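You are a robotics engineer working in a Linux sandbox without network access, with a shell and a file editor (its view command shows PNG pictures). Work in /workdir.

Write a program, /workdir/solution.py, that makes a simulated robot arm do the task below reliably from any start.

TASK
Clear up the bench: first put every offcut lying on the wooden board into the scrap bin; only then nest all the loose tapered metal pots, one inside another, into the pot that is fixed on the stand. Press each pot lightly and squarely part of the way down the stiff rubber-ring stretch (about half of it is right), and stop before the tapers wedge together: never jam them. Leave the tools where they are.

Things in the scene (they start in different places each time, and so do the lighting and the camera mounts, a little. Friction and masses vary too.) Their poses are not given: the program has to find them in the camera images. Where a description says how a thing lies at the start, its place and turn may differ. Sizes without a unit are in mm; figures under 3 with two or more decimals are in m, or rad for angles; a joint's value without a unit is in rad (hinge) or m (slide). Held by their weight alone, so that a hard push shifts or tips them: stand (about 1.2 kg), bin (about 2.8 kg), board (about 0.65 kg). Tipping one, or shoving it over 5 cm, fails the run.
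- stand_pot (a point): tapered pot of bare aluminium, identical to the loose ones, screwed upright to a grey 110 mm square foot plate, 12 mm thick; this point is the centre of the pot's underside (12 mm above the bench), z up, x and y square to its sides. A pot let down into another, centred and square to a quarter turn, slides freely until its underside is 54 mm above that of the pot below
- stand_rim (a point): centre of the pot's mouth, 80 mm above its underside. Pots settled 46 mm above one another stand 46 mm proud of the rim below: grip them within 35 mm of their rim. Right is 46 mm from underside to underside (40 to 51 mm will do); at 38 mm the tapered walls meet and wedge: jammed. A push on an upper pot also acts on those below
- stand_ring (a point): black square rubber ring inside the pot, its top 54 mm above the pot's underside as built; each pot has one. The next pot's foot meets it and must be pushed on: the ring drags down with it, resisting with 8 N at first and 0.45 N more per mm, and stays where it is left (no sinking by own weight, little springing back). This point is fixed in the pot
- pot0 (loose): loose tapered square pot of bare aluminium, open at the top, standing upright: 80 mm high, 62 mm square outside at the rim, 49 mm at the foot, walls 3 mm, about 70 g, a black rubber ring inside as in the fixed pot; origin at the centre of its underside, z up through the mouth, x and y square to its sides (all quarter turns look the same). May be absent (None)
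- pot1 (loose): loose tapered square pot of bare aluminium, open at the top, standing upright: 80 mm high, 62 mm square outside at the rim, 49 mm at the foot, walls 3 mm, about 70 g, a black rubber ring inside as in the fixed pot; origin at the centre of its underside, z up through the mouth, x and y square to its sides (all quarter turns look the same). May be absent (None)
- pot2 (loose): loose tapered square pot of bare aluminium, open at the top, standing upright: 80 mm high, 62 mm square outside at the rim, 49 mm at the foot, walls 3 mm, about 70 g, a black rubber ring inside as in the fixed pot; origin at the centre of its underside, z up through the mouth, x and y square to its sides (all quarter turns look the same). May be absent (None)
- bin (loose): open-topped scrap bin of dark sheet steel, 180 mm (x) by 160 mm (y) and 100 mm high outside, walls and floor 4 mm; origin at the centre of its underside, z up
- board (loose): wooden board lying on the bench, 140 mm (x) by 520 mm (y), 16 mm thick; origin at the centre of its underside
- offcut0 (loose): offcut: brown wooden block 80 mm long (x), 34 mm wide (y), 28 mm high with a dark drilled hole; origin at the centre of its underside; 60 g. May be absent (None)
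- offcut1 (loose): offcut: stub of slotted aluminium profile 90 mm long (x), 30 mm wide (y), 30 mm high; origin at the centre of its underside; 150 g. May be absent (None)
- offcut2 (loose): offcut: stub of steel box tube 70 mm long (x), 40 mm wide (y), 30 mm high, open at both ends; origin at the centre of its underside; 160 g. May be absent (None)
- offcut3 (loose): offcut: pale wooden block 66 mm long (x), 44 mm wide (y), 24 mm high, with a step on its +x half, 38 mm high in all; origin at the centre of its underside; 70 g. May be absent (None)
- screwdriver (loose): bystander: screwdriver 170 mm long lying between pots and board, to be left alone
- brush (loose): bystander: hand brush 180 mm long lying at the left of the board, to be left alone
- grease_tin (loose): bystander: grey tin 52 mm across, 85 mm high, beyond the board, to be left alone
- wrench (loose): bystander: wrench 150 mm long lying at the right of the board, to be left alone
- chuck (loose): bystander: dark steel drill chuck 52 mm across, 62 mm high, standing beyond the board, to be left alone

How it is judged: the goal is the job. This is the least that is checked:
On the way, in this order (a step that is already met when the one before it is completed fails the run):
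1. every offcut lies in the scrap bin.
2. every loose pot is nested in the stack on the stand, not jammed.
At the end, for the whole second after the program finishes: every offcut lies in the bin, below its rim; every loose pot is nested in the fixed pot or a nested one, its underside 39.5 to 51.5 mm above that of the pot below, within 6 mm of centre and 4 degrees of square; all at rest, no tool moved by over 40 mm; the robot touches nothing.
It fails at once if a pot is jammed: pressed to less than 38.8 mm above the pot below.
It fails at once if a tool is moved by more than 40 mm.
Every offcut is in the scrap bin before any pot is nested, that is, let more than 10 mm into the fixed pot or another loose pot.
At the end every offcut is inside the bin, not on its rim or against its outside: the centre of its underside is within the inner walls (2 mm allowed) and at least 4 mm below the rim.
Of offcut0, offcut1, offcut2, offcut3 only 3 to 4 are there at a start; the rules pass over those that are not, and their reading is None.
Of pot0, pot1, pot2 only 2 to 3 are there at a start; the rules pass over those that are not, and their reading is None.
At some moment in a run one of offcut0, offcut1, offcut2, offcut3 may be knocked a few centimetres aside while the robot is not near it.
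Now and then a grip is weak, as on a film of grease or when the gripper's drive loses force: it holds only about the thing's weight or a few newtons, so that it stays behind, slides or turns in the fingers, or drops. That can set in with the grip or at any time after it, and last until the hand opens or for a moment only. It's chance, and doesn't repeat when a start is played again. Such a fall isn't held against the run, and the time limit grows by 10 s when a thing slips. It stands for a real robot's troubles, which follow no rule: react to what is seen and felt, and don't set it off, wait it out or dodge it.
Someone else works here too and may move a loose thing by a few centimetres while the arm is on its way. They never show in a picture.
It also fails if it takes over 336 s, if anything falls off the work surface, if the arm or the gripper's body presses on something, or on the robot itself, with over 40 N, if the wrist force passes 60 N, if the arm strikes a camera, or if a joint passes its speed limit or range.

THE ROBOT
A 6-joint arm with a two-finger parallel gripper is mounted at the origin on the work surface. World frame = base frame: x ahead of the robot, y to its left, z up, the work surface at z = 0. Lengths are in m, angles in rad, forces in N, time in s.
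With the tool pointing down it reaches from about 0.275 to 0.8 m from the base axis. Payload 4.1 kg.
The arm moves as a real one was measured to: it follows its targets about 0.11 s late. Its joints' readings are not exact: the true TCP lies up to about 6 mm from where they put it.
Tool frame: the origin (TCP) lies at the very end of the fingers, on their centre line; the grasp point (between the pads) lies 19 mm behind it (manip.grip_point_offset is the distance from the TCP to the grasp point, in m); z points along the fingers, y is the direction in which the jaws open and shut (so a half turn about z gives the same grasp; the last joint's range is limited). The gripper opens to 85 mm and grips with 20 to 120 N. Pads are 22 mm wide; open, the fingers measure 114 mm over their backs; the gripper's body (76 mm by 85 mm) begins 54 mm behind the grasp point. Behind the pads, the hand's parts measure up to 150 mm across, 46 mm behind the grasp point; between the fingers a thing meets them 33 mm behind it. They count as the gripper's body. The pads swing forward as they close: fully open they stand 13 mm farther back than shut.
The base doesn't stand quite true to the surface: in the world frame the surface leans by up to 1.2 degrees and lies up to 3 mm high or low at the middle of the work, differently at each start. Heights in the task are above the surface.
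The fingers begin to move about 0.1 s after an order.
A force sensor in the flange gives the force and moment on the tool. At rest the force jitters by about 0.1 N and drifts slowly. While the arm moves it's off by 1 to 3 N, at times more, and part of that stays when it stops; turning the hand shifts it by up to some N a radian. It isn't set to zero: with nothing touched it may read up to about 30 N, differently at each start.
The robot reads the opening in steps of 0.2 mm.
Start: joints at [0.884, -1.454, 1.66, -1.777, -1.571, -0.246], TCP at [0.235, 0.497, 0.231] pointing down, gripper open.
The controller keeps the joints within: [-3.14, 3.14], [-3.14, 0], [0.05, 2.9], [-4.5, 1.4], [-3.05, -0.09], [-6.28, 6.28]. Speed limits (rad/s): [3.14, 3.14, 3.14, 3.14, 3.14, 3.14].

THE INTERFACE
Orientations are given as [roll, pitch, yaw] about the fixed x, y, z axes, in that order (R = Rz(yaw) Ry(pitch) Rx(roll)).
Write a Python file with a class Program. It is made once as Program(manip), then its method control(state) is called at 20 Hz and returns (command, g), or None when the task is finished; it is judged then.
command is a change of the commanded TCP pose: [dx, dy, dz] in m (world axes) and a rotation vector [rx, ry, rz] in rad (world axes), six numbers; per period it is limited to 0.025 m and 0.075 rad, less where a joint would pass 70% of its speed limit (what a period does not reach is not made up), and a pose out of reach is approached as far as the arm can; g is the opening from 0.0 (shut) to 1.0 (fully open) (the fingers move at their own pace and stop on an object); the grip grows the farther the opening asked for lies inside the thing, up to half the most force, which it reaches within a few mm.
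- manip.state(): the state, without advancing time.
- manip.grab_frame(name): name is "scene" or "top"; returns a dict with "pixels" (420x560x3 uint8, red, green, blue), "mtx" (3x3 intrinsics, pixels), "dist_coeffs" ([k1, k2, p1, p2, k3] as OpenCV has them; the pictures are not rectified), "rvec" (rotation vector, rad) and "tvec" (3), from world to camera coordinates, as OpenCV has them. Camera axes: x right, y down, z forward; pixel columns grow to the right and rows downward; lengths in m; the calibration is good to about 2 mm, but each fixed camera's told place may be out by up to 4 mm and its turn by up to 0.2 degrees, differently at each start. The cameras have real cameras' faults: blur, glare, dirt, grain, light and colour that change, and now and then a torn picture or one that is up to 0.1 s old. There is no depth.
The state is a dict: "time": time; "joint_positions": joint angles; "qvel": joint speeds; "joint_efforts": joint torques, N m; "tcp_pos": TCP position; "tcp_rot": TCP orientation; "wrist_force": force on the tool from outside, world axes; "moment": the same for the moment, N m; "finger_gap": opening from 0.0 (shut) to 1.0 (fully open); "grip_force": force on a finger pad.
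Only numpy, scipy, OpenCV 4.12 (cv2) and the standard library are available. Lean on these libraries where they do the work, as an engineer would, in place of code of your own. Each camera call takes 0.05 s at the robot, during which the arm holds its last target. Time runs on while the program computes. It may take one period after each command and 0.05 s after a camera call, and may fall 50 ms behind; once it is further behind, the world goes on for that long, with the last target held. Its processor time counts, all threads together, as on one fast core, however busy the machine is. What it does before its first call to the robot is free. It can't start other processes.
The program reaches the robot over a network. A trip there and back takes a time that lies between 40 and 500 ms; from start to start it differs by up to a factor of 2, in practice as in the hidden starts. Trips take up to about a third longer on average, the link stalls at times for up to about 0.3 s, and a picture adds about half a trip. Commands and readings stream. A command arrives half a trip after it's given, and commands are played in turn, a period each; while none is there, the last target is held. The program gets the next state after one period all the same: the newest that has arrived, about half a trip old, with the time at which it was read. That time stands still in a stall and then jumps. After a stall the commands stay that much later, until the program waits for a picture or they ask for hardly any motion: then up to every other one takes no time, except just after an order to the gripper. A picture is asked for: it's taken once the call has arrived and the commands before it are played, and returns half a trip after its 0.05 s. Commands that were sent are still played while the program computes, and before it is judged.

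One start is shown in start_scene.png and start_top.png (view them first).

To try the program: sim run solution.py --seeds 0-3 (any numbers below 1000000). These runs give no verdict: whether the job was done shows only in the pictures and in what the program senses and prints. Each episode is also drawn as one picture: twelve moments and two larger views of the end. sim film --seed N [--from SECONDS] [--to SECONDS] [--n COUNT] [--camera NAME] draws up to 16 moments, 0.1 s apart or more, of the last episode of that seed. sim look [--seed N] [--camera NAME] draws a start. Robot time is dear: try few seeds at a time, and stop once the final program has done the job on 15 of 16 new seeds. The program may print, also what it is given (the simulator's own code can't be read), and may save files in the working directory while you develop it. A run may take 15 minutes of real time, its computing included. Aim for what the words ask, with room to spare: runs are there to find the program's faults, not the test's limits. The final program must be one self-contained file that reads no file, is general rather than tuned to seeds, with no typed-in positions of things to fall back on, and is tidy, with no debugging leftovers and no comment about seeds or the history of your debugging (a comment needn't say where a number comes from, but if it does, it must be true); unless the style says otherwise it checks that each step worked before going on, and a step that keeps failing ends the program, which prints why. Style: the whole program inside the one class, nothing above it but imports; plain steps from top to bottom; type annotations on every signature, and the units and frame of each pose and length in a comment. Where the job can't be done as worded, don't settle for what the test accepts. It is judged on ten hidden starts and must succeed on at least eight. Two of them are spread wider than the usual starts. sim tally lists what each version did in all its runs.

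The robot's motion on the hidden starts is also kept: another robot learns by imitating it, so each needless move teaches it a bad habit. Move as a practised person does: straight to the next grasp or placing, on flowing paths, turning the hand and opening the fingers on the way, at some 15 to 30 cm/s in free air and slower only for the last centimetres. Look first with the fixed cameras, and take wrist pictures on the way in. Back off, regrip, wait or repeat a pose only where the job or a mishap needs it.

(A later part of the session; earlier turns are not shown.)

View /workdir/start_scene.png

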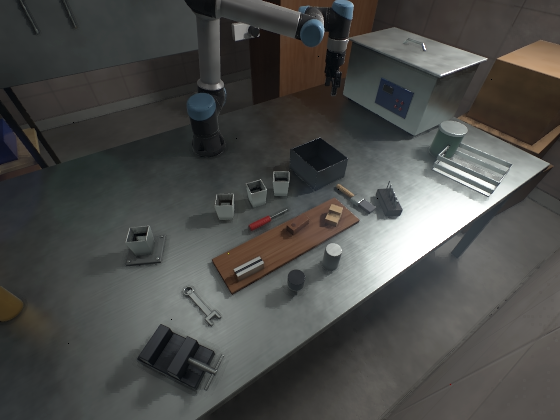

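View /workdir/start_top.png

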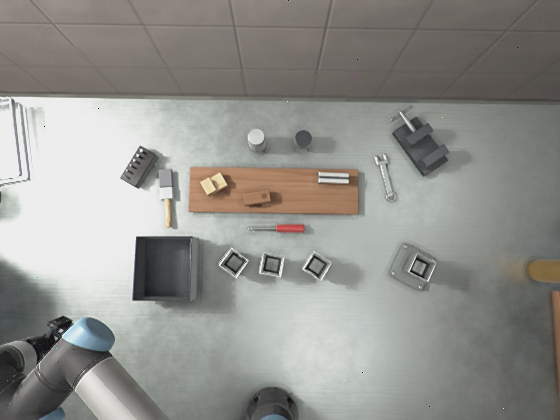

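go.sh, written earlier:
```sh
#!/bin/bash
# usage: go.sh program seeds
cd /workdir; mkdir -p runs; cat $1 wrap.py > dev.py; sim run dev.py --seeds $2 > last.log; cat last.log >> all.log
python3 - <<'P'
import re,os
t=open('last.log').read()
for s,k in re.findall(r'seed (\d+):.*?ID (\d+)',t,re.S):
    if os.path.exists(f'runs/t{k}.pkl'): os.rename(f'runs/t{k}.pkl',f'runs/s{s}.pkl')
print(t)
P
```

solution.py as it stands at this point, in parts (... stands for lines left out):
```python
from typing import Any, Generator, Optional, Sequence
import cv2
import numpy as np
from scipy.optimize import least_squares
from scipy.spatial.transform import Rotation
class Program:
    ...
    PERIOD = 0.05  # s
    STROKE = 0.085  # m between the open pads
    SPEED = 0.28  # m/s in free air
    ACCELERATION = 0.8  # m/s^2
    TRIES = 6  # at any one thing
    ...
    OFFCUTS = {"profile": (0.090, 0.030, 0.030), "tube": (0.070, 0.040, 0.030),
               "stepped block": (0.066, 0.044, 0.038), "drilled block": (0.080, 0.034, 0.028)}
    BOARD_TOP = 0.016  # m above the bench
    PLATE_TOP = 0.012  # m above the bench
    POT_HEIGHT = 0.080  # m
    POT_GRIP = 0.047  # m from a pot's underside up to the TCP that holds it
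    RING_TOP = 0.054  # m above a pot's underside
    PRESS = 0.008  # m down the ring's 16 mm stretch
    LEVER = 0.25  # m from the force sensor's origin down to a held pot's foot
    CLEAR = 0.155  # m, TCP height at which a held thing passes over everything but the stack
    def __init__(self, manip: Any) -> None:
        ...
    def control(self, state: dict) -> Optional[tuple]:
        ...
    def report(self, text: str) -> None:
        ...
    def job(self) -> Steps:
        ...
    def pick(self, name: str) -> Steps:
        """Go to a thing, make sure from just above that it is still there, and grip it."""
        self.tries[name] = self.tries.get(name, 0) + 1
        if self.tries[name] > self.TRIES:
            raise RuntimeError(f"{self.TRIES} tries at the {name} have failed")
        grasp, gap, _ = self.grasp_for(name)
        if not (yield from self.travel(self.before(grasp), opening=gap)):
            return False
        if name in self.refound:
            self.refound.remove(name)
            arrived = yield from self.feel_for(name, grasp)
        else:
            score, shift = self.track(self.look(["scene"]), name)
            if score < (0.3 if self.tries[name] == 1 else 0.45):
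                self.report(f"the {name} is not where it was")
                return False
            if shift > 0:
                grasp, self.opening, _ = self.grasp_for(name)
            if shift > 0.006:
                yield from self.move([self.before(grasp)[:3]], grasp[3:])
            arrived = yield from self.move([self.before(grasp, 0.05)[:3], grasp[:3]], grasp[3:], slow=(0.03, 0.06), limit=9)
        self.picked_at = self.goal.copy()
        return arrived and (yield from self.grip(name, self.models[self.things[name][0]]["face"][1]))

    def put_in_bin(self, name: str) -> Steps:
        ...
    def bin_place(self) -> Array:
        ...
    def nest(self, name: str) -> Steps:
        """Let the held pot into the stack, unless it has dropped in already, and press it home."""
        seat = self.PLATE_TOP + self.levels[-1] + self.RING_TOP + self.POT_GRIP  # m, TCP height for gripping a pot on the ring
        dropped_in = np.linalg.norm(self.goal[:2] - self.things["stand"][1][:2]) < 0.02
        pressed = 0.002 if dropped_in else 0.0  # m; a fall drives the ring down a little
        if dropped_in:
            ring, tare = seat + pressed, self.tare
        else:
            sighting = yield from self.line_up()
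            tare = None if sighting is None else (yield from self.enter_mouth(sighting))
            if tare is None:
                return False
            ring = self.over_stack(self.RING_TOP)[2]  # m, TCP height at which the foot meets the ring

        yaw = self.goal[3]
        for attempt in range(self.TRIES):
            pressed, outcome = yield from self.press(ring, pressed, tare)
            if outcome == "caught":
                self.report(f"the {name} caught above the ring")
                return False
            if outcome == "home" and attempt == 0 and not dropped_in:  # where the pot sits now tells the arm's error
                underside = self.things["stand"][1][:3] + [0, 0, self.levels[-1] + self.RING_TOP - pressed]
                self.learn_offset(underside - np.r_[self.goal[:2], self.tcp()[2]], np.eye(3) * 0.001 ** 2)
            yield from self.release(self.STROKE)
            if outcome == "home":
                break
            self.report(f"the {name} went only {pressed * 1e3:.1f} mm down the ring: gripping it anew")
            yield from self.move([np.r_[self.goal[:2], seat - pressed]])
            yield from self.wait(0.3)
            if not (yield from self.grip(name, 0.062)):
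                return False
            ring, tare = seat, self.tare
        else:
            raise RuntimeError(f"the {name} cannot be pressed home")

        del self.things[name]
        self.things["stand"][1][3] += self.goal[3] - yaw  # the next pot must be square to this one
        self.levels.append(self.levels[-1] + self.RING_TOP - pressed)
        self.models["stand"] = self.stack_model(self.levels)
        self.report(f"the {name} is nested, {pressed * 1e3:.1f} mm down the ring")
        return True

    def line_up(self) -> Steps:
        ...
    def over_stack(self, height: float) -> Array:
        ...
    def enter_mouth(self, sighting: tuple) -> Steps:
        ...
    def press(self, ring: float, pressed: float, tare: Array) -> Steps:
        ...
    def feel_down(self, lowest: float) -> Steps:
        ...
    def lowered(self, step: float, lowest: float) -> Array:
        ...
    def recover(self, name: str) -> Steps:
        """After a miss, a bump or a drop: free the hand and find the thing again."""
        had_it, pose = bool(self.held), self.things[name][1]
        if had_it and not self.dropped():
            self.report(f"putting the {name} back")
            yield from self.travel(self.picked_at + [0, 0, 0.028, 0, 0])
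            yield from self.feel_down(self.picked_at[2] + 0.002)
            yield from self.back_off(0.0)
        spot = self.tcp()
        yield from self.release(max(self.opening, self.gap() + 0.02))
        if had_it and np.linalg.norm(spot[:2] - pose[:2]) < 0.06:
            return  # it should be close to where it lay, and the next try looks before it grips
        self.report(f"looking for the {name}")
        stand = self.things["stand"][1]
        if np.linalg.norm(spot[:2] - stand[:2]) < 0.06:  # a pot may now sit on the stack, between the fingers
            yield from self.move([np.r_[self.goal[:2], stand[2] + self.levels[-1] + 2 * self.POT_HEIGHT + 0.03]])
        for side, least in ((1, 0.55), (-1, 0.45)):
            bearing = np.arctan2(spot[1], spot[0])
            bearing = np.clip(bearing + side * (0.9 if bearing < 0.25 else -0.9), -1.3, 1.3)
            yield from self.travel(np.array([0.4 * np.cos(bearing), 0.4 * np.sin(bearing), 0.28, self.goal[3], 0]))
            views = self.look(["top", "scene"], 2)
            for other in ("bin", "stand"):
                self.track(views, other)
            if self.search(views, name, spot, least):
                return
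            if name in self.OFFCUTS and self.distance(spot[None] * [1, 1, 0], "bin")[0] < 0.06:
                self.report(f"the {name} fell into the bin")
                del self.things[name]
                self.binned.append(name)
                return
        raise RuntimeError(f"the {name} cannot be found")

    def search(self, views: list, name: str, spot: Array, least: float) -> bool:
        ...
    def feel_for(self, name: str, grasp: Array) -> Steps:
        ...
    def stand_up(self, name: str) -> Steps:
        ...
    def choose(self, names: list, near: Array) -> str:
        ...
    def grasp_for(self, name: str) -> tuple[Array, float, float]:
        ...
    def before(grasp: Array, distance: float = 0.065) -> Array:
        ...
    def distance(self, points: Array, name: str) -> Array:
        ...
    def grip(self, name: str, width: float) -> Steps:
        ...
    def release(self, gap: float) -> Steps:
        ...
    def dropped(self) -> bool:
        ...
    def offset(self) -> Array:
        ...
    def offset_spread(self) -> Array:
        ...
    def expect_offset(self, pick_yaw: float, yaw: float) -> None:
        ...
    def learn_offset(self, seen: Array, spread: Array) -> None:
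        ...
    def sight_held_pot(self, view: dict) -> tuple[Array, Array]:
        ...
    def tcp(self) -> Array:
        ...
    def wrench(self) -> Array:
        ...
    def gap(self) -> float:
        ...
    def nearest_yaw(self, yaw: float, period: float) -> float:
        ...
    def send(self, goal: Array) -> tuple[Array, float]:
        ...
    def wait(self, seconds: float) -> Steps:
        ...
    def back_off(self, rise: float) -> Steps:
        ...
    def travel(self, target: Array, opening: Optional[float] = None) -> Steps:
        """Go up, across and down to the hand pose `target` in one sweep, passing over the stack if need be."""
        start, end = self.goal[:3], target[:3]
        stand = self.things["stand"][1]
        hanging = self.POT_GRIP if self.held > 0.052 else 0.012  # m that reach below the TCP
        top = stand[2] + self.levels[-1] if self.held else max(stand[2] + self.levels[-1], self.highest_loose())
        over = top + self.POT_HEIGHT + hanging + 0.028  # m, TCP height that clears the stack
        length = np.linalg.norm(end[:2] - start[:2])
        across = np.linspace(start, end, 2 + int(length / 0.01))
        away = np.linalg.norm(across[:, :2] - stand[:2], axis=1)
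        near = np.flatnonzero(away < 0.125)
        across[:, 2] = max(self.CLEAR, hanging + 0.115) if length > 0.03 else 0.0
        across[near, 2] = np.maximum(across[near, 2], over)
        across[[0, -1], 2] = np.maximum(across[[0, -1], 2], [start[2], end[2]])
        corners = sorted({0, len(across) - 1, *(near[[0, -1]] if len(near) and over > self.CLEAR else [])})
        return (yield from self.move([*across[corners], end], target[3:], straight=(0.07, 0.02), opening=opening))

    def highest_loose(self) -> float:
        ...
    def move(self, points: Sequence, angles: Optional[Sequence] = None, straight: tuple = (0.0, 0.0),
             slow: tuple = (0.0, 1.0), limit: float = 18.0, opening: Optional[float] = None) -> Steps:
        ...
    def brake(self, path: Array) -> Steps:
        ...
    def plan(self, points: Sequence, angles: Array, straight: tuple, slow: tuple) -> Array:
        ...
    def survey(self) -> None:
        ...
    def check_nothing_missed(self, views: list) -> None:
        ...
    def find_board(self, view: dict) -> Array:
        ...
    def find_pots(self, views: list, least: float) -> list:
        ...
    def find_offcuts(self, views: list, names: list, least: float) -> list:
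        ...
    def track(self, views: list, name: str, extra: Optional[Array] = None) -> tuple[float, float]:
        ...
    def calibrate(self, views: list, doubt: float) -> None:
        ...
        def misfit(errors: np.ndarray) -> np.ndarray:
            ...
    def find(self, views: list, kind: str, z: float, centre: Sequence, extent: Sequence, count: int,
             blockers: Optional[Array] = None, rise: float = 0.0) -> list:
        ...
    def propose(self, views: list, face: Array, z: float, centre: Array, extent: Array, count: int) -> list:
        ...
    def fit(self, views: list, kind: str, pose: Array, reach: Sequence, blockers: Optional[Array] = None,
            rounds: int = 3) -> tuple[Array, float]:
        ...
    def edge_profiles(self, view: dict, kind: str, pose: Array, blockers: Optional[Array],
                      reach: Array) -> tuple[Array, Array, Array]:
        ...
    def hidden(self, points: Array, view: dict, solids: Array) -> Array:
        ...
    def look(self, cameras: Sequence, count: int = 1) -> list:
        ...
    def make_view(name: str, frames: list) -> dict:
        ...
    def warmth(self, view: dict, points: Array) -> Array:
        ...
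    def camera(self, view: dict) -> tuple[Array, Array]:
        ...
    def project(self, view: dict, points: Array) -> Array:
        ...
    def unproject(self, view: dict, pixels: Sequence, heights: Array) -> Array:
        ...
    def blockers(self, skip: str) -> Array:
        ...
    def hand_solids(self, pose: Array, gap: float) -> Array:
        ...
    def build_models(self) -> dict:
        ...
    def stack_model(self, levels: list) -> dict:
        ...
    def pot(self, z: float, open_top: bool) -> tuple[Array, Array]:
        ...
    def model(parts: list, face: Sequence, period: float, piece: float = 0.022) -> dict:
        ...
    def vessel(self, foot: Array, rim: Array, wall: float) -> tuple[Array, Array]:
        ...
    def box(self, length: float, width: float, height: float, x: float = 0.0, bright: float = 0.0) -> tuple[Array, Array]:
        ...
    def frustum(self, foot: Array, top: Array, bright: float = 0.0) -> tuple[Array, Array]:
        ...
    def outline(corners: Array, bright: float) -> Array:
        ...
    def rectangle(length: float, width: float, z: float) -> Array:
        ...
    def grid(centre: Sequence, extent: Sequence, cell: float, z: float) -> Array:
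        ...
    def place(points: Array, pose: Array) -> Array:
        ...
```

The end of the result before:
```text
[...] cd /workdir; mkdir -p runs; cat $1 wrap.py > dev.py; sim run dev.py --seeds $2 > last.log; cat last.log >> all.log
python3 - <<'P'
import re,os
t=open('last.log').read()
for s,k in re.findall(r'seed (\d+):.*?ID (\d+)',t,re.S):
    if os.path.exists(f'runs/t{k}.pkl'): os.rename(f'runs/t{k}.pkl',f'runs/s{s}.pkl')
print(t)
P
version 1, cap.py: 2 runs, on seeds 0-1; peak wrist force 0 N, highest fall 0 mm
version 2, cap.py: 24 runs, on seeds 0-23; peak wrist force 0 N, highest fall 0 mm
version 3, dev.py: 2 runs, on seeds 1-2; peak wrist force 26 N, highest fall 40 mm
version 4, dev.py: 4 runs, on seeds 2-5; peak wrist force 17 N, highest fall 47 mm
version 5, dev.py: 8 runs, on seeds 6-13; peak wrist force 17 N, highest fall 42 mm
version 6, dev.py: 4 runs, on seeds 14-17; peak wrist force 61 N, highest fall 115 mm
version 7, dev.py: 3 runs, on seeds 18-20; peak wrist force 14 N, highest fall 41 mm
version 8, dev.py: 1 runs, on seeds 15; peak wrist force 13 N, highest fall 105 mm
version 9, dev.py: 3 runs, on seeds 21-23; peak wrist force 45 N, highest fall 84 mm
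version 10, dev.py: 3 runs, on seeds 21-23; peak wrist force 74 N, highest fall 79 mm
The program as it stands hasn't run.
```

```bash
cd /workdir && python3 - <<'P'
s=open('solution.py').read()
def rep(a,b):
    global s
    assert s.count(a)==1,a
    s=s.replace(a,b)
rep('''        grasp, gap, _ = self.grasp_for(name)
        if not (yield from self.travel(self.before(grasp), opening=gap)):
''','''        grasp, gap, _ = self.grasp_for(name)
        if not 0.26 < np.linalg.norm(grasp[:2]) < 0.82:
            raise RuntimeError(f"the {name} lies out of reach")
        if not (yield from self.travel(self.before(grasp), opening=gap)):
''')
rep('''        pressed = 0.002 if dropped_in else 0.0  # m; a fall drives the ring down a little
        if dropped_in:
            ring, tare = seat + pressed, self.tare
''','''        pressed = 0.004 if dropped_in else 0.0  # m; a fall from just above the mouth drives the ring about this far
        if dropped_in:
            ring, tare = self.goal[2] + pressed, self.tare
''')
rep('''                self.report(f"the {name} caught above the ring")
''','''                self.report(f"the {name} caught above the ring")
                self.error_spread[4, 4] += 0.004 ** 2  # next time feel for the rim over a longer way
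''')
rep('''        had_it, pose = bool(self.held), self.things[name][1]
        if had_it and not self.dropped():
            self.report(f"putting the {name} back")
            yield from self.travel(self.picked_at + [0, 0, 0.028, 0, 0])
''','''        had_it, pose, stand = bool(self.held), self.things[name][1], self.things["stand"][1]
        over_stack = stand[2] + self.levels[-1] + 2 * self.POT_HEIGHT  # m, rim of a pot that rests on the stack's rim
        if had_it and not self.dropped():
            self.report(f"putting the {name} back")
            if np.linalg.norm(self.goal[:2] - stand[:2]) < 0.06:
                yield from self.move([np.r_[self.goal[:2], over_stack + 0.01]])
            yield from self.travel(self.picked_at + [0, 0, 0.04, 0, 0])
''')
rep('''        stand = self.things["stand"][1]
        if np.linalg.norm(spot[:2] - stand[:2]) < 0.06:  # a pot may now sit on the stack, between the fingers
            yield from self.move([np.r_[self.goal[:2], stand[2] + self.levels[-1] + 2 * self.POT_HEIGHT + 0.03]])
''','''        if np.linalg.norm(spot[:2] - stand[:2]) < 0.06:  # a pot may now sit on the stack, between the fingers
            yield from self.move([np.r_[self.goal[:2], over_stack + 0.03]])
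''')
s=s.replace("        over_stack = stand[2]","        top = stand[2]").replace("over_stack + 0.01]","top + 0.01]").replace("over_stack + 0.03]","top + 0.03]")
open('solution.py','w').write(s)
P
grep -n "top = stand\|top + 0.0" solution.py; cp wrap0.py wrap.py; export OMP_NUM_THREADS=1 OPENBLAS_NUM_THREADS=1; ./go.sh solution.py 100-103 | grep -v KF
```

```text
321:        top = stand[2] + self.levels[-1] + 2 * self.POT_HEIGHT  # m, rim of a pot that rests on the stack's rim
325:                yield from self.move([np.r_[self.goal[:2], top + 0.01]])
335:            yield from self.move([np.r_[self.goal[:2], top + 0.03]])
576:        top = stand[2] + self.levels[-1] if self.held else max(stand[2] + self.levels[-1], self.highest_loose())
seed 100: ran (51.09 s, 1.73 s of it while the program computed)
  peaks (forces smoothed over 0.04 s; joint_speed as a share of its limit): {'wrist_N': 12.54, 'joint_speed': 0.23}; upsets: ['offcut3 knocked at 9.9 s']
  printed:
    ID 07433552
      0.5 s  found board, bin, stand, pot 1, pot 2, tube, profile, stepped block
      8.7 s  the stepped block is in the bin
     16.2 s  the profile is in the bin
          track tube 0.91 [ 2.2  1.2  0.  -1.2]
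     25.1 s  the tube is in the bin
          track pot 2 0.45 [0. 0. 0. 0.]
          press 7.8 home by height 8.4 load [ 0.02 -1.9  12.5   0.02] yield [-0.6  0.9 -0.6]
     36.7 s  the pot 2 is nested, 7.8 mm down the ring
          track pot 1 0.55 [0. 0. 0. 0.]
          press 7.6 home by height 8.0 load [-0.26  1.03 12.17  0.02] yield [-0.5  0.5  0. ]
     48.6 s  the pot 1 is nested, 7.6 mm down the ring
     49.2 s  done: 3 offcuts in the bin, 2 pots nested
seed 101: ran (50.41 s, 1.74 s of it while the program computed)
  peaks (forces smoothed over 0.04 s; joint_speed as a share of its limit): {'wrist_N': 12.21, 'joint_speed': 0.37}; upsets: ['offcut0 knocked at 30.5 s']
  printed:
    ID 06689894
      0.3 s  found board, bin, stand, pot 1, pot 2, tube, stepped block, drilled block
      8.8 s  the stepped block is in the bin
     16.8 s  the tube is in the bin
     26.5 s  the drilled block is in the bin
          press 7.7 home by height 8.4 load [ 1.55  0.91 11.62  0.07] yield [-0.3  0.5 -0.5]
     37.5 s  the pot 1 is nested, 7.7 mm down the ring
          track pot 2 0.53 [0. 0. 0. 0.]
          press 7.9 home by height 7.9 load [ 1.070e+00  1.370e+00  1.272e+01 -1.000e-02] yield [-0.4  0.2 -0.4]
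     48.1 s  the pot 2 is nested, 7.9 mm down the ring
     48.7 s  done: 3 offcuts in the bin, 2 pots nested
seed 102: ran (64.68 s, 1.6 s of it while the program computed)
  peaks (forces smoothed over 0.04 s; joint_speed as a share of its limit): {'wrist_N': 11.65, 'joint_speed': 0.44}; upsets: ['bin was moved 26 mm at 1.8 s', 'offcut2 knocked at 11.2 s']
  printed:
    ID 06326553
      0.4 s  found board, bin, stand, pot 1, pot 2, pot 3, tube, stepped block, drilled block
      8.6 s  the bin has moved 28 mm
          track bin 1.09 [-26.    9.8   0.   -0.6]
     10.1 s  the tube is in the bin
     19.1 s  the stepped block is in the bin
          track bin 0.99 [ 1.9 -2.3  0.   0.9]
     29.9 s  the drilled block is in the bin
          press 7.9 home by height 7.7 load [ 1.26 -0.17 11.86 -0.04] yield [-0.5  0.7  0. ]
     41.1 s  the pot 1 is nested, 7.9 mm down the ring
          press 7.9 home by height 7.2 load [ 0.04  0.34 11.98  0.03] yield [-0.6  0.3  0. ]
     51.3 s  the pot 2 is nested, 7.9 mm down the ring
          press 7.6 home by height 7.1 load [-0.35  0.08 10.63 -0.  ] yield [-0.6  0.1  0. ]
     62.3 s  the pot 3 is nested, 7.6 mm down the ring
     62.8 s  done: 3 offcuts in the bin, 3 pots nested
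seed 103: ran (65.57 s, 1.61 s of it while the program computed)
  peaks (forces smoothed over 0.04 s; joint_speed as a share of its limit): {'wrist_N': 11.99, 'joint_speed': 0.37}; upsets: ['bin was moved 18 mm at 8.6 s', 'offcut1 knocked at 23.4 s']
  printed:
    ID 01527137
      0.5 s  found board, bin, stand, pot 1, pot 2, pot 3, profile, tube, drilled block
          track tube 0.97 [ 0.8 -2.8  0.  -2. ]
      9.5 s  the bin has moved 20 mm
          track bin 1.19 [ -2.4 -19.6   0.    0.7]
     11.0 s  the tube is in the bin
     19.0 s  the profile is in the bin
          track bin 1.08 [ 2.1 -0.2  0.  -0.3]
     28.6 s  the drilled block is in the bin
          press 7.7 home by height 9.3 load [ 1.84  1.06 11.94  0.15] yield [-0.6 -0.3 -0.5]
     39.9 s  the pot 2 is nested, 7.7 mm down the ring
          press 7.9 home by height 9.5 load [ 9.80e-01 -1.50e-01  1.19e+01 -1.00e-02] yield [-0.7 -0.7  0.5]
     51.1 s  the pot 1 is nested, 7.9 mm down the ring
          press 7.7 home by height 10.0 load [-8.70e-01 -2.30e-01  1.03e+01 -1.00e-02] yield [-0.4  0.   0. ]
     63.1 s  the pot 3 is nested, 7.7 mm down the ring
     63.6 s  done: 3 offcuts in the bin, 3 pots nested
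seed 100 drawn, picture: /workdir/pics/film_58_100.png
seed 101 drawn, picture: /workdir/pics/film_58_101.png
seed 102 drawn, picture: /workdir/pics/film_58_102.png
seed 103 drawn, picture: /workdir/pics/film_58_103.png
4 run
```

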